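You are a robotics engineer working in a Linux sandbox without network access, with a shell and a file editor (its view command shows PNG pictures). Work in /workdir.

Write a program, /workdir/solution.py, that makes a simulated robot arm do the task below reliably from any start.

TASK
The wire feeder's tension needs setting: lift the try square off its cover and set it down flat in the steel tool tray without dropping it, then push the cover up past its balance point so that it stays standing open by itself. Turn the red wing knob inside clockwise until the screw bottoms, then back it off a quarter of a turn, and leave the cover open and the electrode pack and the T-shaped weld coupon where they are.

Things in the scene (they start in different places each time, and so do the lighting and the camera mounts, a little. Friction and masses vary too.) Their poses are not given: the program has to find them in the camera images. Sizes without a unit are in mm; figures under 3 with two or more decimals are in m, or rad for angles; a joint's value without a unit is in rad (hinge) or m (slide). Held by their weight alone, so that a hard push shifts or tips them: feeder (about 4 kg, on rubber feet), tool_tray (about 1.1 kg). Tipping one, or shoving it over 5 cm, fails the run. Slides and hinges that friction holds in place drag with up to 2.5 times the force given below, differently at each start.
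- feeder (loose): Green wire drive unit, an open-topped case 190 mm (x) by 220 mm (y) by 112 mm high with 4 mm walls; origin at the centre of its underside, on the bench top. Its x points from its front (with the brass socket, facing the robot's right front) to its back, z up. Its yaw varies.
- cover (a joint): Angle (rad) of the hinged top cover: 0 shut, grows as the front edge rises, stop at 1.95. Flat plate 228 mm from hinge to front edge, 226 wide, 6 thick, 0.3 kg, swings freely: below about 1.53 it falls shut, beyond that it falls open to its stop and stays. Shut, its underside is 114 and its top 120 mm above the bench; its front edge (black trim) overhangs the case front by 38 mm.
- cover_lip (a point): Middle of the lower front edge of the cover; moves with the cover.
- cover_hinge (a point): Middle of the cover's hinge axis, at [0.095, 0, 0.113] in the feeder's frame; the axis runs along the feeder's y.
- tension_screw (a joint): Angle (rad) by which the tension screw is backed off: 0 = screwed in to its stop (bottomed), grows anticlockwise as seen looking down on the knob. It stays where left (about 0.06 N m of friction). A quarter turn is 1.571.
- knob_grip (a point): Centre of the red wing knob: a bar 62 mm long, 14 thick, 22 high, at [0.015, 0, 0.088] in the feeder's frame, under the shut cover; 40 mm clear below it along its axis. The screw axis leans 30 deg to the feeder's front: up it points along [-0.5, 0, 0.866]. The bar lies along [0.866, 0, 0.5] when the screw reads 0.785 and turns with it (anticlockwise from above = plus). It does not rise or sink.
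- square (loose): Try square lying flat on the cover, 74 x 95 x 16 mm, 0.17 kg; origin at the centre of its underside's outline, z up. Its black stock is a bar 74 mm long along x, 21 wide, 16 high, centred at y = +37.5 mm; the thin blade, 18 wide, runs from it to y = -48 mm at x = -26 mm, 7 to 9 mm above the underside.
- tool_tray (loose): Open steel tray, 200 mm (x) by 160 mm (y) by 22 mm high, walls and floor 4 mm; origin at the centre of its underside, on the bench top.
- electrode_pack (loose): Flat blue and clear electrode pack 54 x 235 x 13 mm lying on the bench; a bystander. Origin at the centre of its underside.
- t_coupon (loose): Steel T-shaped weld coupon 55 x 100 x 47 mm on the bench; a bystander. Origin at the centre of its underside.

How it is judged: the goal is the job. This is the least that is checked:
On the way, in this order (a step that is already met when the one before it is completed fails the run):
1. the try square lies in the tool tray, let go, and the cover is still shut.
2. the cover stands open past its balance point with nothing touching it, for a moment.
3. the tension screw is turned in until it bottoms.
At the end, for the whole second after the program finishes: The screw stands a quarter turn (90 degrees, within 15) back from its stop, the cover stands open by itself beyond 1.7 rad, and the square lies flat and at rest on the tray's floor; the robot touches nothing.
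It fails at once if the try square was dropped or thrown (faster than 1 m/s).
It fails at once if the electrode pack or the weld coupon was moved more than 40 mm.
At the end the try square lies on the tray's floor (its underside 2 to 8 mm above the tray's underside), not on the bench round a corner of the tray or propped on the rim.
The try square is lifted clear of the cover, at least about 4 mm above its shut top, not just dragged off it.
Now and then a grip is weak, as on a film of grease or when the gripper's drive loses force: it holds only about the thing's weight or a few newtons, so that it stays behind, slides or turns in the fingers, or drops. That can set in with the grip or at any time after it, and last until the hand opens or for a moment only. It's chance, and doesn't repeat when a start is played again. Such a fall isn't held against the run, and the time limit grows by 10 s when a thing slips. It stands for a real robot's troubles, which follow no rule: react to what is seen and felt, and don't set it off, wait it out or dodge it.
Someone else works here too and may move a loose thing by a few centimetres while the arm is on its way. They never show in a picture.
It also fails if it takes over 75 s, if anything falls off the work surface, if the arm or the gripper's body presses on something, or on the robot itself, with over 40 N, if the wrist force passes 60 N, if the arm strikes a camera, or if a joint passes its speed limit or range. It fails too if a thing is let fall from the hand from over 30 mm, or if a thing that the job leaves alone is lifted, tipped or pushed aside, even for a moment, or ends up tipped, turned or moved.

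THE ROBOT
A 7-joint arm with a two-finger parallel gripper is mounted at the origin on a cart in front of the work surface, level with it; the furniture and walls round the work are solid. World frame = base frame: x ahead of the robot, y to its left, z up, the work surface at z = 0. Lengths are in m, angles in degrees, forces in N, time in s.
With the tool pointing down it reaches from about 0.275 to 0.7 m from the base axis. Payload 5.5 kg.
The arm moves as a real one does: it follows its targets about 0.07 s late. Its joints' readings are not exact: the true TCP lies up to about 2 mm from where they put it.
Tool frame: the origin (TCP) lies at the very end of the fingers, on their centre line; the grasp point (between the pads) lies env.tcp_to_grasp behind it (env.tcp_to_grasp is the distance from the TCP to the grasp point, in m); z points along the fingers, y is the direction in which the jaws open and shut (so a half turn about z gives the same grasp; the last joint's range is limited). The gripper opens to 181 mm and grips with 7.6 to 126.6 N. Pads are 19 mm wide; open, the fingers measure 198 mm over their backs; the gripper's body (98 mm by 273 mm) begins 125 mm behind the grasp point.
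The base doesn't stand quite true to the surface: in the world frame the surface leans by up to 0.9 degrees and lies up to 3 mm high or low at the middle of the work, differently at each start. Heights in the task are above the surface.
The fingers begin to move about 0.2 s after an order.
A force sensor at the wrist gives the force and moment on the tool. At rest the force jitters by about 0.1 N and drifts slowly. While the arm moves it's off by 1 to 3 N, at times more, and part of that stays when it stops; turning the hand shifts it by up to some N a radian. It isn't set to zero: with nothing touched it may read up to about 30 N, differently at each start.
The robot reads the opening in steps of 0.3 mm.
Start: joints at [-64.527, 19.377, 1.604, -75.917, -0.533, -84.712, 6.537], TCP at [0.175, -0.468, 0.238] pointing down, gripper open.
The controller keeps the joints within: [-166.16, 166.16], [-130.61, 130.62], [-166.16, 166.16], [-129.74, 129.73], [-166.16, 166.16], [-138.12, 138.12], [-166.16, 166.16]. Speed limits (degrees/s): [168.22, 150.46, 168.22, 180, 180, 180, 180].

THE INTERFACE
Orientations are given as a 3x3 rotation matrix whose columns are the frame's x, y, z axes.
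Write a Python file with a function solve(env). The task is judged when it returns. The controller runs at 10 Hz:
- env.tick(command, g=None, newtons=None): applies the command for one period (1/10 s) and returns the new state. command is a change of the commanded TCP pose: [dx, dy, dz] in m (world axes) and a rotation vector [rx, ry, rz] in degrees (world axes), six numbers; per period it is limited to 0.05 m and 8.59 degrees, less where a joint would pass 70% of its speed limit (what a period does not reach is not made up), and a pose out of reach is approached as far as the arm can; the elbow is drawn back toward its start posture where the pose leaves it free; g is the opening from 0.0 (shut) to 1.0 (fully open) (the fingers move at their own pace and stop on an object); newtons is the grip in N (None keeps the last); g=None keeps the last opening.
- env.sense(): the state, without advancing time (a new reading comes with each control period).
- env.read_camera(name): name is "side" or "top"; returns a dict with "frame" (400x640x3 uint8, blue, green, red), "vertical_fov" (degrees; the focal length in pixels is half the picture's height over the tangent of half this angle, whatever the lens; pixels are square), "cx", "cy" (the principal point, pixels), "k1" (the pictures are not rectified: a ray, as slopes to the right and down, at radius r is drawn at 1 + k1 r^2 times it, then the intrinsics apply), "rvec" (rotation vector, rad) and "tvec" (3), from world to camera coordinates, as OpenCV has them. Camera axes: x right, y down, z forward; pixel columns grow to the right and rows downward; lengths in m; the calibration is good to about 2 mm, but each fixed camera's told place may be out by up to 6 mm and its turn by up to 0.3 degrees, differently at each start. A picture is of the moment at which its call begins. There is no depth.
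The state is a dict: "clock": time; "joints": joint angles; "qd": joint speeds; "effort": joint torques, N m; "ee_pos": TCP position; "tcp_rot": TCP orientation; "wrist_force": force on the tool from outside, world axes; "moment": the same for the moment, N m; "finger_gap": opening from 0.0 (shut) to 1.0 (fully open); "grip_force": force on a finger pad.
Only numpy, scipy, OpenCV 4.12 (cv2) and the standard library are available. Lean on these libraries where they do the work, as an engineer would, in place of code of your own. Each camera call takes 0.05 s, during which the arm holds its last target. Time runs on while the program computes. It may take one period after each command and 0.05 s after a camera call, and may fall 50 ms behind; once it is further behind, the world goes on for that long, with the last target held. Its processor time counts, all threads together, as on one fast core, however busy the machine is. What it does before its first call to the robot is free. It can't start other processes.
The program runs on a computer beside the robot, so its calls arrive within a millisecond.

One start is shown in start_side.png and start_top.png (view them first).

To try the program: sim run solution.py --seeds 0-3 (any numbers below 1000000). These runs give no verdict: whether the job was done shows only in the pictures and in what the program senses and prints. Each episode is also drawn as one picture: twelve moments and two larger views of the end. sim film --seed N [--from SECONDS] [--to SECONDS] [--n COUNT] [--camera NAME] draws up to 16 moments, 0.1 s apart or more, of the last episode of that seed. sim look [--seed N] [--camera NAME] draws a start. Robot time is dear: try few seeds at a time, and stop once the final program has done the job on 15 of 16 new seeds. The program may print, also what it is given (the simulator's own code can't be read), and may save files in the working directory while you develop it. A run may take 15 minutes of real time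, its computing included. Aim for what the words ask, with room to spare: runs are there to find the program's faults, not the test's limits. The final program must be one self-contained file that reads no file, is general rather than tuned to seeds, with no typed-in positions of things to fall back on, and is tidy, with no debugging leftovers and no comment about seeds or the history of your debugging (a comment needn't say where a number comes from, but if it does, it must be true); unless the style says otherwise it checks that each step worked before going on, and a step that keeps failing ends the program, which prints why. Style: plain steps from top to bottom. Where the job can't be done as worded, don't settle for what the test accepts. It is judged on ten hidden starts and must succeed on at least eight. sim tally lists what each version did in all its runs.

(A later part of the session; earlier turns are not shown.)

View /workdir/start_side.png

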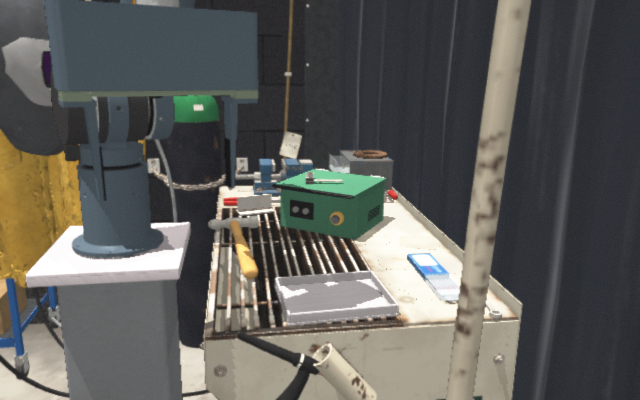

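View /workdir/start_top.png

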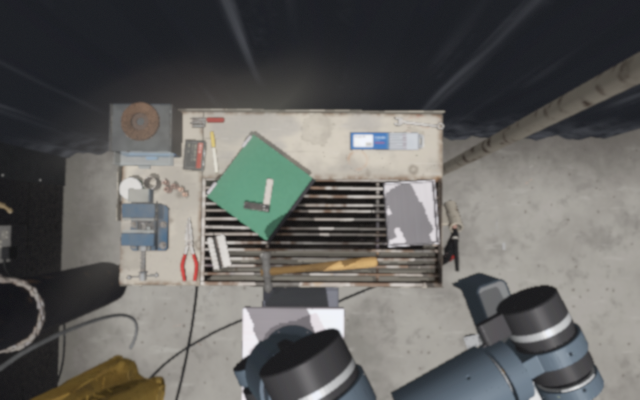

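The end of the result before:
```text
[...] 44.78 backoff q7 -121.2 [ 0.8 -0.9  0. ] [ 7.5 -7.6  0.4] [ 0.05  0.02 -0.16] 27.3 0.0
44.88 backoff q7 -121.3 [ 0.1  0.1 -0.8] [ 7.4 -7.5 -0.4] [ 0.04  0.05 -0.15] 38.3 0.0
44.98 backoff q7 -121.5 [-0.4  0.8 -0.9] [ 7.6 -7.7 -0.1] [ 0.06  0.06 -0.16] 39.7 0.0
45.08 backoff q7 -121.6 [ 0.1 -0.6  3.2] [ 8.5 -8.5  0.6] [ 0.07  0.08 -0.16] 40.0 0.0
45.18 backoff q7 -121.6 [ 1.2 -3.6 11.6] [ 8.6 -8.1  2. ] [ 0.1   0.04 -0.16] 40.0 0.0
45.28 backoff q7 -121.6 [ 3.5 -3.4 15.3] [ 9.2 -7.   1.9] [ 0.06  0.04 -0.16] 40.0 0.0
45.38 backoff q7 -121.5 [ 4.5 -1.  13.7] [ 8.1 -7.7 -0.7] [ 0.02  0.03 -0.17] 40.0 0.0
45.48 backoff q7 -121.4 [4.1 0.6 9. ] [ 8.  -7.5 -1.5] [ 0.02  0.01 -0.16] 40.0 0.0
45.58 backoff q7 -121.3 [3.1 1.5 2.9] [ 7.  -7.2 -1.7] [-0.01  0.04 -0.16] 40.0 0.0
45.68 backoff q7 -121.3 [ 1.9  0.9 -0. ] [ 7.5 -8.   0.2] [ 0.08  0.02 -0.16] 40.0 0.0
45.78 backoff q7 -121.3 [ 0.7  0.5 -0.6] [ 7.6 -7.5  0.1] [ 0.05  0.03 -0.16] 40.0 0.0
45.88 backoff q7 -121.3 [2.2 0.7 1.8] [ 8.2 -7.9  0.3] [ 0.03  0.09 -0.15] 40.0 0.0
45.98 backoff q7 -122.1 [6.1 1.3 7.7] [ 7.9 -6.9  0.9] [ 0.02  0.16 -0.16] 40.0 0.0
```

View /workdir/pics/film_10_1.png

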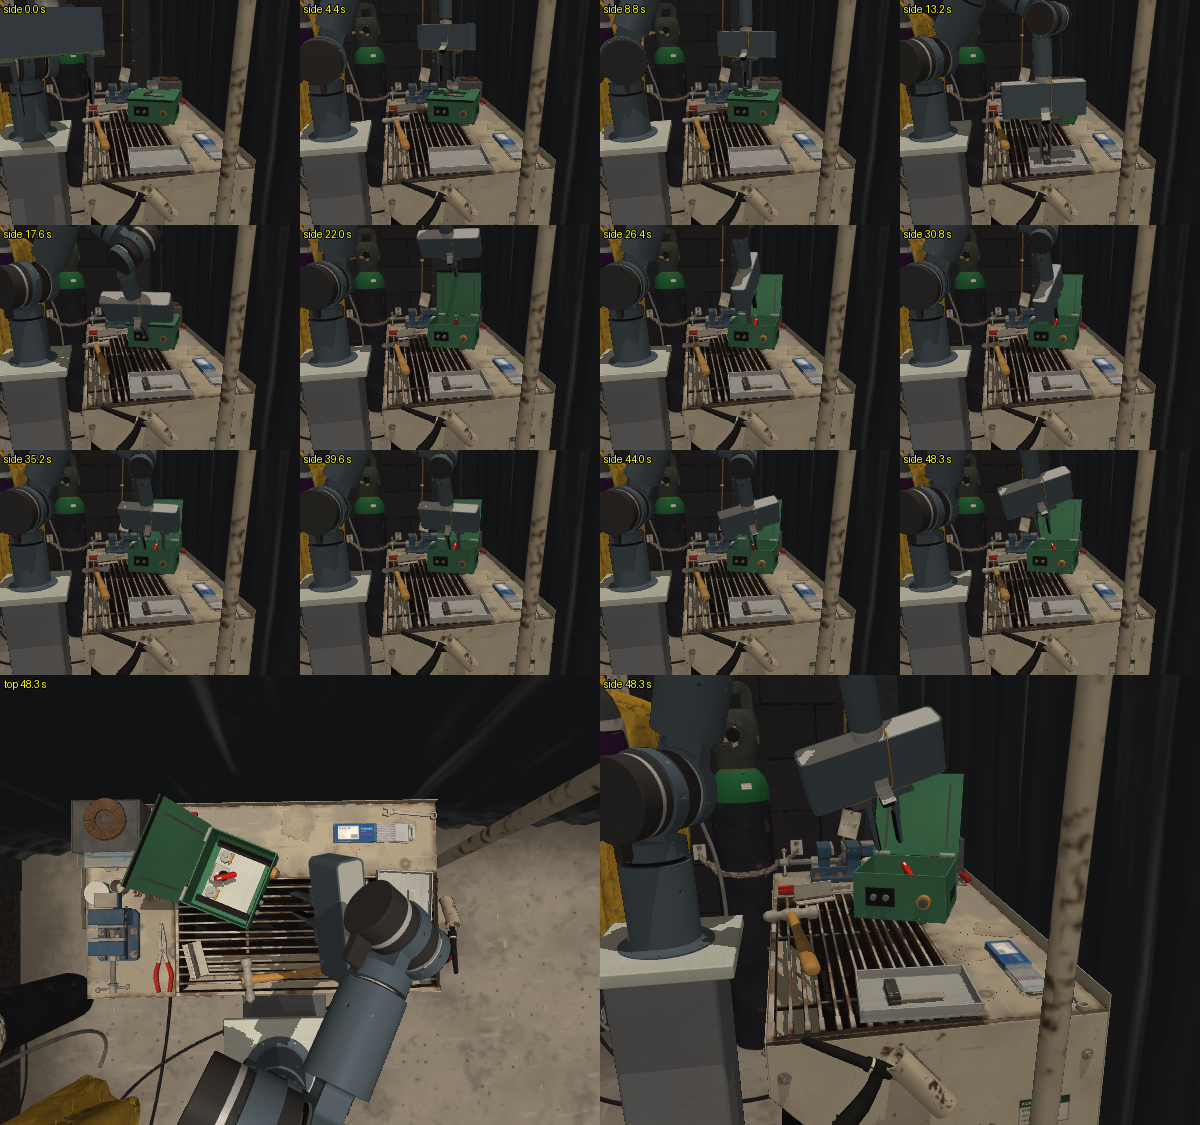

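```bash
cd /workdir; cat > solution.py <<'E'
"""Stow the try square, open the wire feeder's cover and set its tension screw.

Lengths are in m, angles in degrees, forces in N. The pose of a thing is (x, y, yaw).
"""
import cv2
import numpy as np
from scipy.ndimage import map_coordinates
from scipy.optimize import minimize
from scipy.spatial.transform import Rotation

cv2.setNumThreads(1)

UP = np.array([0.0, 0.0, 1.0])

# Outlines, as (x0, x1, y0, y1) in the thing's own frame.
COVER = (-0.125, 0.095, -0.113, 0.113)  # the green part, without the black trim
STOCK = (-0.037, 0.037, 0.027, 0.048)
BLADE = (-0.035, -0.017, -0.048, 0.027)
TRAY = (-0.100, 0.100, -0.080, 0.080)

COVER_TOP = 0.120
COVER_STOP = 111.7
HINGE = np.array([0.095, 0.0, 0.113])
TRAY_FLOOR = 0.004
STOCK_MIDDLE = np.array([0.0, 0.0375, 0.0])
STOCK_WIDTH = 0.021
KNOB = np.array([0.015, 0.0, 0.088])
BAR_LENGTH, BAR_WIDTH = 0.062, 0.014
SCREW_LEAN = 30.0
BAR_AT_STOP = -45.0  # bar angles count anticlockwise from the feeder's front-to-back plane

FULL_GAP, PAD_WIDTH, LIGHT_GRIP = 0.181, 0.019, 7.6
TIP_CLEARANCE = 0.003  # of the fingertips above whatever the square lies on
WORKSPACE = (0.15, 0.80, -0.60, 0.50)
LOOKOUT = (np.array([0.31, -0.05, 0.20]), (20.0, 0.0, 0.0))  # hand drawn in, out of the top camera's way


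class Failed(Exception):
    """A step that cannot be completed."""


# ---------------------------------------------------------------- geometry

def wrap(angle, period=360.0):
    return (angle + period / 2) % period - period / 2


def frame(heading, tilt, spin):
    """Axes that face a heading, lean their top backward by tilt and then spin about their own z."""
    return Rotation.from_euler("ZYZ", [heading, -tilt, spin], degrees=True).as_matrix()


def place(pose, points):
    """World coordinates of points given in a thing's frame."""
    c, s = np.cos(np.radians(pose[2])), np.sin(np.radians(pose[2]))
    return np.asarray(points) @ np.array([[c, s, 0], [-s, c, 0], [0, 0, 1]]) + [pose[0], pose[1], 0]


def relative(pose, points):
    """Coordinates in a thing's frame of points given in the world."""
    return place((0, 0, -pose[2]), points - np.array([pose[0], pose[1], 0]))


def azimuth(point):
    return np.degrees(np.arctan2(point[1], point[0]))


def around(point, radius):
    return point[0] - radius, point[0] + radius, point[1] - radius, point[1] + radius


def grid(box, z, step, margin=0.0):
    """Centres of the cells that fill an outline at height z."""
    x0, x1, y0, y1 = np.add(box, [-margin, margin, -margin, margin])
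    xs = np.linspace(x0, x1, 2 * round((x1 - x0) / step) + 1)[1::2]
    ys = np.linspace(y0, y1, 2 * round((y1 - y0) / step) + 1)[1::2]
    return np.stack(np.meshgrid(xs, ys, [z], indexing="ij"), -1)[:, :, 0]


def inside(points, box, margin=0.0):
    x, y = points[..., 0], points[..., 1]
    return (x > box[0] - margin) & (x < box[1] + margin) & (y > box[2] - margin) & (y < box[3] + margin)


def on_cover(radius, angle, y=0.0):
    """Point of the feeder's frame at a radius from the hinge, with the cover raised by an angle."""
    c, s = np.cos(np.radians(angle)), np.sin(np.radians(angle))
    return HINGE + np.stack(np.broadcast_arrays(-radius * c, y, radius * s), -1)


# ---------------------------------------------------------------- vision

class Picture:
    """A camera frame, its projection and the colour measures that tell the things apart."""

    def __init__(self, shot):
        self.shot = shot
        self.rot = cv2.Rodrigues(np.asarray(shot["rvec"], float))[0]
        self.focal = shot["frame"].shape[0] / 2 / np.tan(np.radians(shot["vertical_fov"]) / 2)
        b, g, r = cv2.split(cv2.GaussianBlur(shot["frame"].astype(np.float32), (0, 0), 0.6))
        self.grey = (b + g + r) / 3
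        self.green = np.clip((g - (r + b) / 2) / (self.grey + 20) / 0.19, 0, 1)
        self.red = r - np.maximum(g, b)
        self.blue = (b - r) / (b + r + 10)

    def pixels(self, points):
        q = points @ self.rot.T + self.shot["tvec"]
        s = q[..., :2] / q[..., 2:]
        s = s * (1 + self.shot["k1"] * (s * s).sum(-1, keepdims=True))
        return s * self.focal + [self.shot["cx"], self.shot["cy"]]

    def sample(self, image, points):
        uv = self.pixels(points)
        return map_coordinates(image, [uv[..., 1], uv[..., 0]], order=1, mode="nearest")

    def region(self, points):
        """Mask of the pixels within the convex hull of some world points."""
        hull = cv2.convexHull(np.rint(self.pixels(points).reshape(-1, 2)).astype(np.int32))
        return cv2.fillConvexPoly(np.zeros_like(self.grey), hull, 1.0)

    def steel(self):
        """How much each pixel looks like the tray: a little bluer than the bench, with no dark gap beside it."""
        cells = grid(WORKSPACE, 0, 0.01)
        tints = self.sample(self.blue, cells)
        tint = cv2.GaussianBlur(self.blue, (0, 0), 0.8) - np.median(tints[tints < 0.06])
        solid = cv2.erode(self.grey, np.ones((3, 3))) > 0.35 * np.percentile(self.sample(self.grey, cells), 90)
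        return (np.clip(tint / 0.03, 0, 1) * (tint < 0.1) * solid).astype(np.float32)


def template(boxes, z, step, ring):
    """Points and weights: those in the outlines add up to +1, those in a ring round them to -1."""
    low, high = np.min(boxes, 0), np.max(boxes, 0)
    inner = np.vstack([grid(box, z, step).reshape(-1, 3) for box in boxes])
    outer = grid((low[0], high[1], low[2], high[3]), z, step, ring).reshape(-1, 3)
    near = np.any([inside(outer, box, ring) for box in boxes], 0)
    outer = outer[near & ~np.any([inside(outer, box) for box in boxes], 0)]
    return np.vstack([inner, outer]), np.r_[np.ones(len(inner)) / len(inner), -np.ones(len(outer)) / len(outer)]


def refine(pic, layers, start):
    """Polish a pose; each layer is (image, points, weights). Returns the pose and its score."""
    def cost(change):
        pose = start + change * [0.004, 0.004, 3.0]
        return -sum(weights @ pic.sample(image, place(pose, points)) for image, points, weights in layers)

    options = dict(initial_simplex=np.vstack([np.zeros(3), np.eye(3)]), xatol=0.05, fatol=np.inf, maxfev=120)
    fit = minimize(cost, np.zeros(3), method="Nelder-Mead", options=options)
    return start + fit.x * [0.004, 0.004, 3.0], -fit.fun


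def match(pic, layers, area, yaws, step):
    """Best pose of flat templates over an area and a list of yaws, and its score."""
    cells = grid(area, layers[0][1][0, 2], step)
    views = [pic.sample(image, cells) for image, _, _ in layers]
    half = int(max(np.hypot(*points[:, :2].T).max() for _, points, _ in layers) / step) + 2
    best_score, best = -np.inf, None
    for yaw in yaws:
        response = 0
        for view, (_, points, weights) in zip(views, layers):
            kernel = np.zeros((2 * half + 1, 2 * half + 1), np.float32)
            np.add.at(kernel, tuple(np.rint(place((0, 0, yaw), points)[:, :2].T / step).astype(int) + half), weights)
            response = response + cv2.filter2D(view, -1, kernel, borderType=cv2.BORDER_CONSTANT)
        _, score, _, (j, i) = cv2.minMaxLoc(response)
        if score > best_score:
            best_score, best = score, np.r_[cells[i, j, :2], yaw]
    return refine(pic, layers, best)


def find_shut_feeder(pic):
    """The cover is almost square; that the feeder's front faces the robot's right front settles its yaw."""
    pose, score = match(pic, [(pic.green, *template([COVER], COVER_TOP, 0.005, 0.015))],
                        WORKSPACE, range(10, 91, 10), 0.006)
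    if score < 0.55:
        raise Failed("the feeder with its cover shut is not to be seen")
    return pose


def find_tray(pic, near=None):
    area = WORKSPACE if near is None else around(near, 0.22)
    pose, score = match(pic, [(pic.steel(), *template([TRAY], 0.015, 0.005, 0.015))], area, range(-90, 90, 10), 0.006)
    if score < 0.4:
        raise Failed("the tray is not to be seen")
    return pose


def find_square_on(pic, colour, pose, box, z):
    """The square as an L-shaped hole in the colour of the cover or of the tray's floor, or None."""
    hole = (1 - colour) * pic.region(place(pose, grid(box, z, 0.01)))
    layers = [(hole, *template([STOCK, BLADE], z + 0.012, 0.003, 0.009))]
    square, score = match(pic, layers, around(pose, 0.17), range(0, 360, 10), 0.004)
    return square if score > 0.4 else None


def find_fallen_square(pic, first, square_then):
    """The square where its two shades explain the picture better than the first picture does, or None."""
    change = np.minimum(np.abs(pic.grey - first.grey), 60)
    layers = []
    for box in (STOCK, BLADE):
        shade = np.median(first.sample(first.grey, place(square_then, grid(box, COVER_TOP + 0.012, 0.003))))
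        gain = (change - np.minimum(np.abs(pic.grey - shade), 60)) * (pic.green < 0.5) / 120
        points = grid(box, 0.012, 0.003, -0.002).reshape(-1, 3)
        layers.append((gain.astype(np.float32), points, np.ones(len(points)) / len(points)))
    square, score = match(pic, layers, WORKSPACE, range(0, 360, 10), 0.004)
    return square if score > 0.15 else None


def lies_in_tray(square, tray):
    points = np.vstack([grid(box, 0, 0.002).reshape(-1, 3) for box in (STOCK, BLADE)])
    return inside(relative(tray, place(square, points)), TRAY, -0.003).all()


def feeder_or_square_moved(before, now, feeder):
    """From the side: green shows where there was none."""
    corners = np.vstack([grid(COVER, z, 0.02, 0.04) for z in (0, COVER_TOP)])
    return ((now.green - before.green > 0.6) * now.region(place(feeder, corners))).sum() > 25


def tray_moved(before, now, tray):
    """From the side: round the tray, brightness has changed by more than a shadow can change it."""
    changed = np.abs(np.log((now.grey + 5) / (before.grey + 5))) > 1.1
    return (changed * now.region(place(tray, grid(TRAY, 0, 0.01, 0.04)))).sum() > 60


def find_knob(pic, feeder):
    """The feeder's pose, the knob's centre and the bar's angle; None unless the cover stands open."""
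    cells = grid(around((0, 0), 0.08), 0, 0.002).reshape(-1, 3)
    red = pic.sample(pic.red, place(feeder, KNOB + cells))
    weight = np.clip(red - max(0.25 * red.max(), 25), 0, 25)
    if weight.sum() < 2000:
        return None
    centre = place(feeder, KNOB + np.average(cells, 0, weight))

    start = np.r_[centre[:2] - place((0, 0, feeder[2]), KNOB)[:2], feeder[2]]
    flat, weights = template([(0.0, 0.22, -0.113, 0.113)], 0, 0.005, 0.015)
    keep = flat[:, 0] > 0
    pose, score = refine(pic, [(pic.green, on_cover(flat[keep, 0], COVER_STOP, flat[keep, 1]), weights[keep])], start)
    if score < 0.5:
        return None

    cells = grid(around((0, 0), 0.04), 0, 0.001).reshape(-1, 3)
    red = pic.sample(pic.red, centre + cells @ frame(pose[2], SCREW_LEAN, 0).T)
    weight = np.clip(red / red.max() - 0.25, 0, 0.25)
    along = np.linalg.eigh(np.cov(cells[:, :2].T, aweights=weight))[1][:, 1]
    return pose, centre, wrap(azimuth(along), 180)


# ---------------------------------------------------------------- the arm

class Arm:
    """Keeps the commanded pose: a position and the angles (heading, tilt, spin) of the hand."""

    def __init__(self, env):
        self.env = env
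        self.state = env.sense()
        self.pos, self.rot = self.state["ee_pos"], self.state["tcp_rot"]
        self.angles = np.array([azimuth(self.rot[:, 0]), 0.0, 0.0])
        self.home = (self.pos, self.angles)

    @property
    def force(self):
        return self.state["wrist_force"]

    @property
    def gap(self):
        return self.state["finger_gap"] * FULL_GAP

    def say(self, text):
        print(f"{self.state['clock']:5.1f} s: {text}")

    def look(self, camera="top"):
        return Picture(self.env.read_camera(camera))

    def step(self, pos=None, angles=None, gap=None, newtons=None):
        pos = self.pos if pos is None else pos
        angles = self.angles if angles is None else np.asarray(angles, float)
        rot = frame(*angles) * [1, -1, -1]
        command = np.r_[pos - self.pos, Rotation.from_matrix(rot @ self.rot.T).as_rotvec(degrees=True)]
        self.state = self.env.tick(command, None if gap is None else gap / FULL_GAP, newtons)
        self.pos, self.angles, self.rot = pos, angles, rot

    def wait(self, ticks):
        for _ in range(ticks):
            self.step()

    def jaws(self, gap, newtons=None):
        """Open or shut, and wait until the fingers have stopped."""
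        self.step(gap=gap, newtons=newtons)
        self.wait(2)
        for _ in range(10):
            before = self.gap
            self.step()
            if abs(self.gap - before) < 0.001:
                return

    def move(self, pos, angles=None, speed=0.35, bump=np.inf, settle=2):
        """A smooth straight move. Returns False, having backed off a little, if the force changes by over bump."""
        pos0, angles0, force0 = self.pos, self.angles, self.force
        angles = angles0 if angles is None else np.asarray(angles, float)
        turn = np.linalg.norm(angles - angles0)
        ticks = int(15.7 * max(np.linalg.norm(pos - pos0) / speed, turn / 80)) + 2
        for share in (1 - np.cos(np.linspace(0, np.pi, ticks + 1)[1:])) / 2:
            before = self.pos
            self.step(pos0 + share * (pos - pos0), angles0 + share * (angles - angles0))
            if np.linalg.norm(self.force - force0) > bump:
                self.step(2 * before - self.pos)
                return False
        self.wait(settle)
        if settle and np.linalg.norm(self.state["ee_pos"] - pos) > 0.012:
            raise Failed(f"the arm cannot reach {pos.round(3)}")
        return True

    def to_height(self, z, **options):
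        return self.move(np.r_[self.pos[:2], z], **options)

    def touch_down(self, expected, newtons=4.0):
        """Creep down until something is felt. Returns the TCP's height there, or None if there is nothing."""
        zero = self.force[2]
        while self.pos[2] > expected - 0.014:
            self.step(self.pos - UP * (0.0012 if self.pos[2] > expected + 0.008 else 0.0006))
            if self.force[2] - zero > newtons:
                self.step(self.pos + UP * 0.0002)
                if self.force[2] - zero > 0.6 * newtons:
                    return self.state["ee_pos"][2]
        return None


# ---------------------------------------------------------------- step 1: the square goes into the tray

def holds_square(arm):
    return abs(arm.gap - STOCK_WIDTH) < 0.004


def pick_square(arm, square, surface, feeder, side):
    """Grip the stock near the square's centre of mass and lift it. Returns the square's yaw less the hand's, or None."""
    grip = place(square, STOCK_MIDDLE)
    landing = place(square, STOCK_MIDDLE + [0.013, 0, 0])  # well clear of the blade
    heading = azimuth(grip) + wrap(square[2] - azimuth(grip), 180)
    arm.step(gap=0.055, newtons=30)
    arm.move(landing + UP * (COVER_TOP + 0.06), (heading, 0, 0), speed=0.45)
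    if surface == COVER_TOP and feeder_or_square_moved(side, arm.look("side"), feeder):
        arm.say("the square has been moved")
        return None

    arm.to_height(surface + 0.024, speed=0.15)
    height = arm.touch_down(surface)
    if height is None:
        arm.say("felt nothing under the fingers")
        return None
    arm.to_height(height + TIP_CLEARANCE, settle=0)
    arm.move(grip + UP * (height + TIP_CLEARANCE), speed=0.05)
    arm.jaws(0.0)
    if holds_square(arm):
        arm.to_height(height + 0.035, speed=0.1)
    if holds_square(arm):
        return square[2] - heading
    arm.say("the square is not in the fingers")
    arm.jaws(0.055)
    return None


def carry_square(arm, offset, feeder, tray):
    """Bring the square over the middle of the tray, crosswise, where it has the most room all round."""
    for _ in range(3):
        if relative(feeder, arm.pos)[0] < -0.16:  # in front of the feeder, the arm would hide the tray
            arm.to_height(COVER_TOP + 0.045, settle=0)
            arm.move(place(feeder, [-0.08, 0, COVER_TOP + 0.045]))
        tray, side = find_tray(arm.look(), tray), arm.look("side")
        headings = [h for h in tray[2] + 90 + 180 * np.arange(-2, 2) if abs(h - azimuth(tray)) < 145]
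        heading = min(headings, key=lambda h: abs(h - arm.angles[0]))
        target = place((tray[0], tray[1], heading + offset), STOCK_MIDDLE)
        arm.move(target + UP * arm.pos[2], (heading, 0, 0), speed=0.3, settle=0)
        arm.to_height(0.085, speed=0.2)
        if not holds_square(arm):
            arm.say("the square slipped out on the way")
            return False
        if not tray_moved(side, arm.look("side"), tray):
            return True
        arm.say("the tray has been moved")
    raise Failed("the tray does not stay in its place")


def set_square_down(arm):
    expected = TRAY_FLOOR + TIP_CLEARANCE
    arm.to_height(expected + 0.026, speed=0.07, bump=7)
    height = arm.touch_down(expected)
    if height is not None and height > expected + 0.009:
        arm.say("the square hangs askew: letting it settle in a light grip")
        arm.jaws(0.0, LIGHT_GRIP)
        height = arm.touch_down(expected, newtons=8)
    if holds_square(arm) and (height is None or height > expected + 0.028):
        raise Failed("the square does not come down on the tray's floor")
    arm.step(arm.pos + UP * 0.0005)
    arm.jaws(0.05)
    arm.to_height(arm.pos[2] + 0.025, speed=0.1, settle=0)


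def stow_square(arm):
    """Look where the square is and move it, until it is seen lying in the tray. Returns the feeder's pose."""
    first = tray = first_seen = None
    for attempt in range(5):
        pic, side = arm.look(), arm.look("side")
        feeder, tray = find_shut_feeder(pic), find_tray(pic, tray)
        square, surface = find_square_on(pic, pic.green, feeder, COVER, COVER_TOP), COVER_TOP
        if attempt == 0:
            first, first_seen = pic, square
        if square is None:
            square, surface = find_square_on(pic, pic.steel(), tray, TRAY, TRAY_FLOOR), TRAY_FLOOR
        if square is None and first_seen is not None:
            arm.move(*arm.home, speed=0.5)
            square, surface = find_fallen_square(arm.look(), first, first_seen), 0.0
        if square is None:
            raise Failed("the square is not to be seen")
        if surface < COVER_TOP and lies_in_tray(square, tray):
            arm.say("the square lies in the tray")
            return feeder
        if attempt == 4:
            break

        offset = pick_square(arm, square, surface, feeder, side)
        if offset is not None and carry_square(arm, offset, feeder, tray):
            set_square_down(arm)
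        arm.to_height(max(arm.pos[2], COVER_TOP + 0.04), settle=0)
        arm.move(*LOOKOUT, speed=0.45)
    raise Failed("the square could not be brought into the tray")


# ---------------------------------------------------------------- step 2: the cover is pushed open

def stand_back(arm, feeder):
    """Go in front of the feeder, with the hand already along the screw, where the camera sees the knob."""
    arm.move(place(feeder, [-0.20, 0, 0.20]), (feeder[2], SCREW_LEAN, 0), speed=0.4)


def open_cover(arm, feeder):
    """Slide the shut fingers under the lip and swing them round the hinge. Returns what find_knob then sees."""
    for _ in range(3):
        angles = (max(feeder[2], azimuth(feeder) + 48), 42, 0)  # turned far enough not to fold the elbow
        arm.step(gap=0.0, newtons=30)
        arm.move(place(feeder, [-0.21, 0, 0.13]), angles)
        feeder = find_shut_feeder(arm.look())
        arm.move(place(feeder, [-0.155, 0, 0.078]), speed=0.15)
        if arm.move(place(feeder, [-0.116, 0, 0.072]), speed=0.05, bump=7, settle=0):
            zero = arm.force
            for angle in np.r_[-10:2:1.0, 2:6:2.0, 6:103:3.0]:
                arm.step(place(feeder, on_cover(np.interp(angle, [-10, 4, 20], [0.214, 0.210, 0.192]), angle)))
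                if np.linalg.norm(arm.force - zero) > 20:
                    raise Failed("the cover is blocked")
            arm.wait(2)
        else:
            arm.say("bumped into the feeder's front")
            arm.move(place(feeder, [-0.20, 0, 0.09]), speed=0.15, settle=0)
        stand_back(arm, feeder)
        pic = arm.look()
        seen = find_knob(pic, feeder)
        if seen is not None:
            arm.say("the cover stands open")
            return seen
        feeder = find_shut_feeder(pic)
    raise Failed("the cover does not stay open")


# ---------------------------------------------------------------- step 3: the screw is set

def centre_jaws(arm, width):
    """Close slowly on the bar and shift the hand toward the finger that touches first. False if none does."""
    across = arm.rot[:, 1]
    arm.jaws(width + 0.028, LIGHT_GRIP)
    zero = arm.force
    for gap in np.arange(width + 0.025, width - 0.012, -0.0025):
        arm.step(gap=max(gap, 0.0))
        push = (arm.force - zero) @ across
        if abs(push) > 2.0 or arm.state["grip_force"] > 3.0:
            shift = (arm.state["ee_pos"] - arm.pos) @ across + np.sign(push) * max(arm.gap - width, 0) / 2
            arm.step(arm.pos + across * shift, gap=width + 0.01)
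            return True
    return False


def reach_knob(arm, feeder, centre, bar):
    """Put the jaws round the bar and on the screw's axis, by feel, so that turning does not drag the feeder."""
    axis = frame(feeder[2], SCREW_LEAN, 0)[:, 2]
    spin = wrap(bar + 30, 180) - 30  # the last joint has room for spins from -210 to 60
    arm.step(gap=0.096)
    arm.move(centre + axis * 0.035, (feeder[2], SCREW_LEAN, spin - 90), speed=0.3)
    if not (arm.move(centre - axis * 0.007, speed=0.04, bump=7) and centre_jaws(arm, BAR_LENGTH)):
        return False
    arm.jaws(0.096)
    arm.move(arm.pos, (feeder[2], SCREW_LEAN, spin))
    return centre_jaws(arm, BAR_WIDTH)


def turn_bar(arm, goal):
    """Grip the bar, turn it toward goal and let go, the hand in line with it.

    Returns "done", "stop" (the torque rose sharply) or "slip" (the jaws gave way without it).
    """
    axis, sense = -arm.rot[:, 2], np.sign(goal - arm.angles[2])
    torques = [arm.state["moment"] @ axis] * 4
    arm.jaws(0.0, 25)
    if abs(arm.gap - BAR_WIDTH) > 0.006:
        arm.jaws(0.04)
        return "slip"
    result, rate = "done", 3.0 if sense < 0 else 4.5
    spins = np.r_[np.arange(arm.angles[2], goal, sense * rate)[1:], goal, goal, goal]
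    for spin in spins:
        arm.step(angles=(*arm.angles[:2], spin))
        torques.append(arm.state["moment"] @ axis)
        if -sense * (torques[-1] - torques[-5]) > 0.28:
            result = "stop"
            break
        if arm.gap > BAR_WIDTH + 0.003:
            result = "slip"
            break
    hand = azimuth(frame(*arm.angles[:2], 0).T @ arm.state["tcp_rot"][:, 0])
    lag = np.degrees(np.arctan2(max(arm.gap - BAR_WIDTH, 0), PAD_WIDTH))  # a bar that stays behind pries the jaws open
    bar = arm.angles[2] + wrap(hand - arm.angles[2]) - sense * lag
    arm.step(angles=(*arm.angles[:2], bar))
    arm.jaws(0.03)
    return result


def bottom_screw(arm):
    """Turn clockwise in strokes until the screw bottoms. The hand then stands at the stop's angle."""
    for _ in range(8):
        result = turn_bar(arm, BAR_AT_STOP - 90)
        if result == "stop" and abs(wrap(arm.angles[2] - BAR_AT_STOP, 180)) < 15:
            arm.say(f"the screw has bottomed, with the bar at {arm.angles[2]:.0f} degrees")
            return
        if result == "done":
            arm.jaws(0.096)
            arm.move(arm.pos, arm.angles + [0, 0, 180])
        else:
            arm.say("the knob did not follow: gripping it afresh")
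    raise Failed("the screw does not bottom")


def back_screw_off(arm, goal):
    for _ in range(4):
        if turn_bar(arm, goal) == "done":
            return
        arm.say("the knob did not follow: gripping it afresh")
    raise Failed("the screw cannot be backed off")


def set_tension(arm, seen):
    """Bottom the screw and back it off a quarter turn, until the camera agrees."""
    for _ in range(3):
        feeder, centre, bar = seen
        reached = reach_knob(arm, feeder, centre, bar)
        if reached:
            bottom_screw(arm)
            back_screw_off(arm, arm.angles[2] + 90)
        else:
            arm.say("the knob is not where it was seen")
            arm.jaws(0.096)
        arm.move(arm.pos - arm.rot[:, 2] * 0.06, speed=0.15, settle=0)
        stand_back(arm, feeder)
        seen = find_knob(arm.look(), feeder)
        if seen is None:
            raise Failed("the knob under the open cover is no longer to be seen")
        backed_off = (seen[2] - BAR_AT_STOP) % 180
        arm.say(f"the screw is seen {backed_off:.0f} degrees from its stop")
        if reached and abs(backed_off - 90) < 9:
            return
    raise Failed("the screw could not be set")


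def solve(env):
    arm = Arm(env)
    try:
        feeder = stow_square(arm)
        seen = open_cover(arm, feeder)
        set_tension(arm, seen)
        arm.say("done")
    except Failed as reason:
        arm.say(f"giving up: {reason}")
E
cat > t3.py <<'E'
import solution as S,pickle,time,numpy as np,cv2
from solution import *
np.set_printoptions(suppress=True,precision=4)
r0=S.refine
def rf(*a):
    p,s=r0(*a);print('     fit',p,round(s,2),end=' ');return p,s
S.refine=rf
def T(f,*a):
    t=time.process_time()
    try:r=f(*a)
    except Failed as e:r=None
    print(f.__name__,r is not None,round(time.process_time()-t,2));return r
if __name__=='__main__':
  for i in range(9):
    d=pickle.load(open(f'data/s{i%8}.pkl','rb'))
    if i==8: d['top']['frame']=cv2.imread('start_top.png')
    print(i);pic=Picture(d['top']);f=T(find_shut_feeder,pic);tr=T(find_tray,pic);T(find_square_on,pic,pic.green,f,COVER,COVER_TOP);T(find_square_on,pic,pic.steel(),tr,TRAY,TRAY_FLOOR);print(find_knob(pic,f))
  L,P=pickle.load(open('data/ex1.pkl','rb'));Q=[Picture(p[3]) for p in P];d=pickle.load(open('data/s0.pkl','rb'));s0=Picture(d['side'])
  f=T(find_shut_feeder,Q[0]);tr=T(find_tray,Q[4],(.47,-.29))
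  T(find_square_on,Q[5],Q[5].green,f,COVER,COVER_TOP);T(find_shut_feeder,Q[7]);T(find_shut_feeder,Q[12])
  for k in(10,12,14):T(find_square_on,Q[k],Q[k].steel(),tr,TRAY,TRAY_FLOOR);print(find_knob(Q[k],f))
  print(feeder_or_square_moved(s0,Q[2],f),tray_moved(Q[3],Q[6],tr))
  cv2.imwrite('pics/o.png',np.vstack([np.hstack([Q[14].steel()*255,Q[14].green*255]),np.hstack([128+(Q[2].green-s0.green)*200,np.abs(np.log((Q[3].grey+5)/(Q[6].grey+5)))*200])]))
E
python3 t3.py
```

View /workdir/pics/o.png

```text
0
     fit [ 0.5655  0.0542 40.4745] 0.82 find_shut_feeder True 0.13
     fit [  0.4712  -0.2874 -13.9022] 0.77 find_tray True 0.17
     fit [ 0.545   0.0664 56.358 ] 0.75 find_square_on True 0.17
     fit [ 0.3032 -0.4554  0.    ] 0.0 find_square_on False 0.15
None
1
     fit [ 0.5503  0.1227 67.1702] 0.82 find_shut_feeder True 0.11
     fit [ 0.4645 -0.359  -3.0387] 0.81 find_tray True 0.17
     fit [ 0.5517  0.0925 61.1515] 0.72 find_square_on True 0.18
     fit [ 0.2965 -0.527   0.    ] 0.0 find_square_on False 0.17
None
2
     fit [ 0.5473  0.0575 42.7753] 0.81 find_shut_feeder True 0.07
     fit [ 0.4489 -0.3095 -9.8084] 0.78 find_tray True 0.12
     fit [ 0.528   0.0531 12.1977] 0.78 find_square_on True 0.14
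     fit [ 0.3392 -0.2737  2.4909] 0.0 find_square_on False 0.14
None
3
     fit [ 0.5312  0.0475 56.7824] 0.85 find_shut_feeder True 0.08
     fit [ 0.4871 -0.3649 -4.1091] 0.83 find_tray True 0.13
     fit [ 0.5204  0.0098 33.7237] 0.75 find_square_on True 0.14
     fit [  0.5605  -0.3704 182.7411] 0.01 find_square_on False 0.14
None
4
     fit [ 0.5715  0.0785 42.0944] 0.85 find_shut_feeder True 0.1
     fit [ 0.4903 -0.32   -3.676 ] 0.78 find_tray True 0.13
     fit [ 0.5707  0.0563 19.8214] 0.74 find_square_on True 0.16
     fit [ 0.3695 -0.273   4.3577] 0.0 find_square_on False 0.25
None
5
     fit [ 0.5681  0.102  48.0833] 0.85 find_shut_feeder True 0.1
     fit [  0.4234  -0.2799 -10.2043] 0.81 find_tray True 0.14
     fit [ 0.5541  0.0631 17.0995] 0.73 find_square_on True 0.15
     fit [ 0.2554 -0.4479  0.    ] 0.0 find_square_on False 0.15
None
6
     fit [ 0.5568  0.0597 50.8072] 0.8 find_shut_feeder True 0.09
     fit [ 0.4811 -0.3628  3.4243] 0.78 find_tray True 0.13
     fit [ 0.5546  0.0605 39.4828] 0.72 find_square_on True 0.16
     fit [ 0.4258 -0.4168 90.7408] 0.0 find_square_on False 0.15
None
7
     fit [ 0.5606  0.1108 46.764 ] 0.84 find_shut_feeder True 0.1
     fit [ 0.4943 -0.3274 -7.9172] 0.84 find_tray True 0.13
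     fit [ 0.5272  0.1029 69.1083] 0.75 find_square_on True 0.19
     fit [ 0.5771 -0.2955  0.0597] 0.0 find_square_on False 0.16
None
8
     fit [ 0.5544  0.1406 53.9693] 0.76 find_shut_feeder True 0.1
     fit [ 0.4742 -0.3358  3.4197] 0.85 find_tray True 0.16
     fit [ 0.5267  0.1305 81.5931] 0.76 find_square_on True 0.17
     fit [ 0.3062 -0.5038  0.    ] 0.0 find_square_on False 0.16
None
     fit [ 0.5655  0.0542 40.4745] 0.82 find_shut_feeder True 0.08
     fit [  0.4707  -0.2869 -14.1774] 0.83 find_tray True 0.1
     fit [  0.6635   0.025  281.3919] 0.01 find_square_on False 0.17
     fit [ 0.5655  0.0542 40.5354] 0.87 find_shut_feeder True 0.08
     fit [ 0.679   0.1607 45.2123] 0.59 find_shut_feeder True 0.1
     fit [ 0.4728 -0.2904 74.3855] 0.51 find_square_on True 0.15
None
     fit [  0.4081  -0.2645 223.4031] 0.44 find_square_on True 0.15
     fit [ 0.5698  0.0553 39.8894] 0.88 (array([ 0.5698,  0.0553, 39.8894]), array([0.5779, 0.063 , 0.088 ]), np.float64(18.593171393343226))
     fit [  0.3642  -0.2905 214.4375] 0.47 find_square_on True 0.15
     fit [ 0.5695  0.0579 39.0902] 0.86 (array([ 0.5695,  0.0579, 39.0902]), array([0.5779, 0.063 , 0.088 ]), np.float64(19.275683917329104))
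False False
[ WARN:0@19.664] global loadsave.cpp:1063 imwrite_ Unsupported depth image for selected encoder is fallbacked to CV_8U.
```

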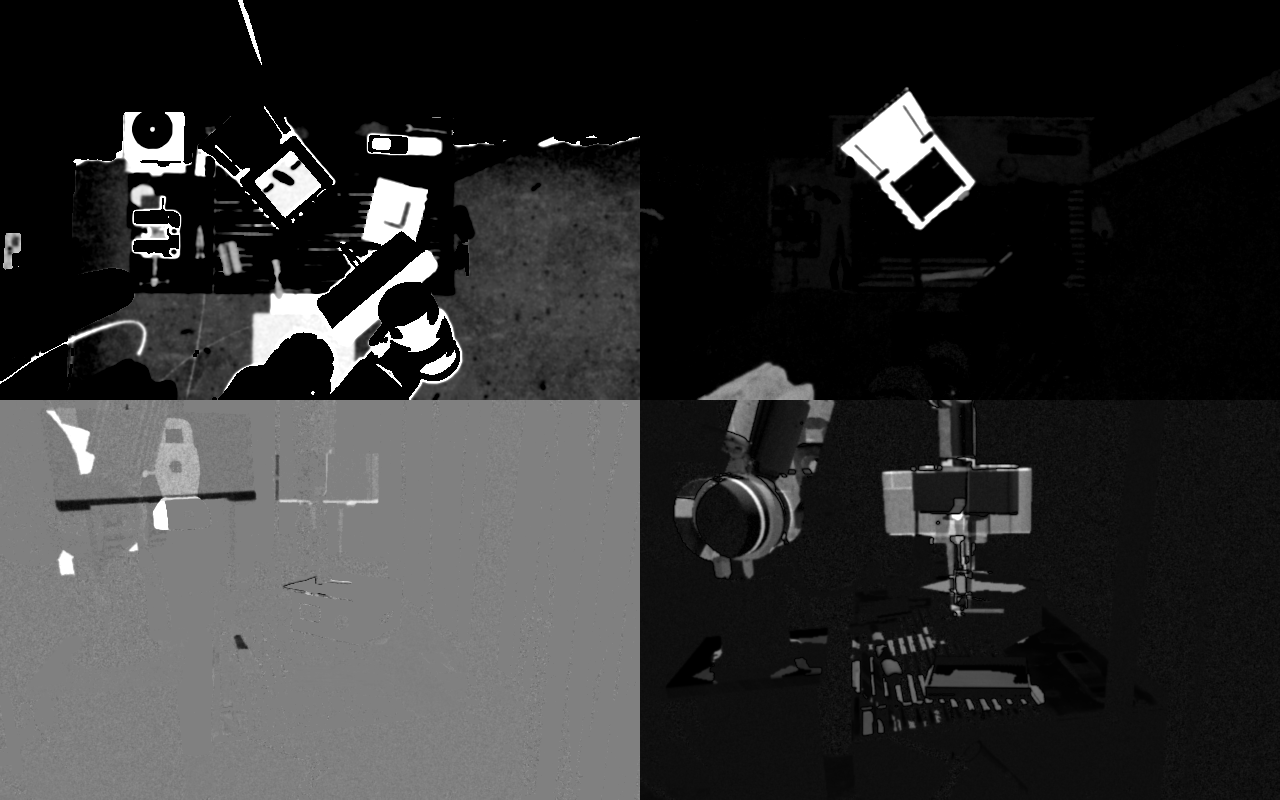

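```bash
cd /workdir; sed -i 's/if score < 0.55:/if score < 0.65:/' solution.py; cat > harness.py <<'E'


# ---- dev harness
import pickle, sys
class Spy:
    def __init__(s, env): s.env=env; s.L=[]; s.P=[]; s.st=None; s.arm=None
    def sense(s): s.st=s.env.sense(); return s.st
    def read_camera(s,c):
        x=s.env.read_camera(c); s.P.append((sys._getframe(2).f_code.co_name,c,s.st,x)); return x
    def tick(s,c,g=None,n=None):
        fr=sys._getframe(1); loc=fr.f_locals; tag=fr
        while 'self' in tag.f_locals: tag=tag.f_back
        s.st=s.env.tick(c,g,n); s.L.append(dict(s.st,cp=loc['pos'],cr=loc['rot'],tag=tag.f_code.co_name)); return s.st
_solve=solve; _refine=refine
def refine(*a):
    p,sc=_refine(*a); f=sys._getframe(1); f=f.f_back if f.f_code.co_name=='match' else f
    print('        ',f.f_code.co_name,np.round(p,4).tolist(),round(sc,2)); return p,sc
def solve(env):
    spy=Spy(env)
    try: _solve(spy)
    finally:
        n=int(abs(spy.P[0][3]['tvec'][0])*1e6); print('id',n)
        pickle.dump((spy.L,spy.P),open(f'/workdir/data/r{n}.pkl','wb'))
E
cat solution.py harness.py > dev.py; time sim run dev.py --seeds 2-4
```

```text
seed 2: ran (28.97 s, 0.42 s of it while the program computed)
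  peaks (forces smoothed over 0.04 s; joint_speed as a share of its limit): {'wrist_N': 25.36, 'joint_speed': 0.7}; upsets: ['tool_tray was moved 19 mm at 10.6 s']
  printed:
             find_shut_feeder [0.5473, 0.0575, 42.7753] 0.81
             find_tray [0.4489, -0.3095, -9.8084] 0.78
             find_square_on [0.528, 0.0531, 12.1977] 0.78
             find_tray [0.4499, -0.3106, -10.8542] 0.89
     12.3 s: the tray has been moved
             find_tray [0.4662, -0.3195, -11.5593] 0.92
             find_shut_feeder [0.5473, 0.0575, 42.8141] 0.87
             find_tray [0.4659, -0.3178, -10.9258] 0.8
             find_square_on [0.5624, 0.1351, 221.5452] 0.01
             find_square_on [0.4718, -0.323, 78.7674] 0.48
     25.9 s: the square lies in the tray
     27.7 s: giving up: the arm cannot reach [ 0.393 -0.085  0.13 ]
    id 39843
seed 3: ran (24.09 s, 0.49 s of it while the program computed)
  peaks (forces smoothed over 0.04 s; joint_speed as a share of its limit): {'wrist_N': 31.33, 'joint_speed': 0.7}; upsets: ['tool_tray was moved 25 mm at 1.4 s']
  printed:
             find_shut_feeder [0.5312, 0.0475, 56.7824] 0.85
             find_tray [0.4871, -0.3649, -4.1091] 0.83
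             find_square_on [0.5204, 0.0098, 33.7237] 0.75
             find_tray [0.4723, -0.3432, -4.0803] 0.84
             find_shut_feeder [0.5311, 0.0473, 56.8026] 0.91
             find_tray [0.4723, -0.3431, -4.1068] 0.82
             find_square_on [0.6335, 0.0404, 349.2975] 0.01
             find_square_on [0.4747, -0.3458, 86.6349] 0.46
     20.9 s: the square lies in the tray
     22.8 s: giving up: the arm cannot reach [ 0.416 -0.128  0.13 ]
    id 49542
seed 4: stopped at 35.88 s: the force at the wrist passed 60 N (35.88 s, 1.01 s of it while the program computed)
  peaks (forces smoothed over 0.04 s; joint_speed as a share of its limit): {'wrist_N': 64.91, 'joint_speed': 0.63}
  printed:
             find_shut_feeder [0.5715, 0.0785, 42.0944] 0.85
             find_tray [0.4903, -0.32, -3.676] 0.78
             find_square_on [0.5707, 0.0563, 19.8214] 0.74
             find_tray [0.49, -0.3184, -4.876] 0.85
             find_shut_feeder [0.5715, 0.0784, 42.0558] 0.9
             find_tray [0.4903, -0.3184, -4.5753] 0.77
             find_square_on [0.696, 0.1106, 46.8199] 0.02
             find_square_on [0.4866, -0.3116, 84.0625] 0.37
             find_fallen_square [0.4856, -0.3096, 85.5493] 0.44
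     21.8 s: the square lies in the tray
             find_shut_feeder [0.5714, 0.0785, 42.0512] 0.9
             find_knob [0.5745, 0.0854, 39.249] 0.8
     34.6 s: the cover stands open
    id 47775
seed 2 drawn, picture: /workdir/pics/film_13_2.png
seed 3 drawn, picture: /workdir/pics/film_13_3.png
seed 4 drawn, picture: /workdir/pics/film_13_4.png
3 run

real	1m20.546s
user	0m0.034s
sys	0m0.017s
```

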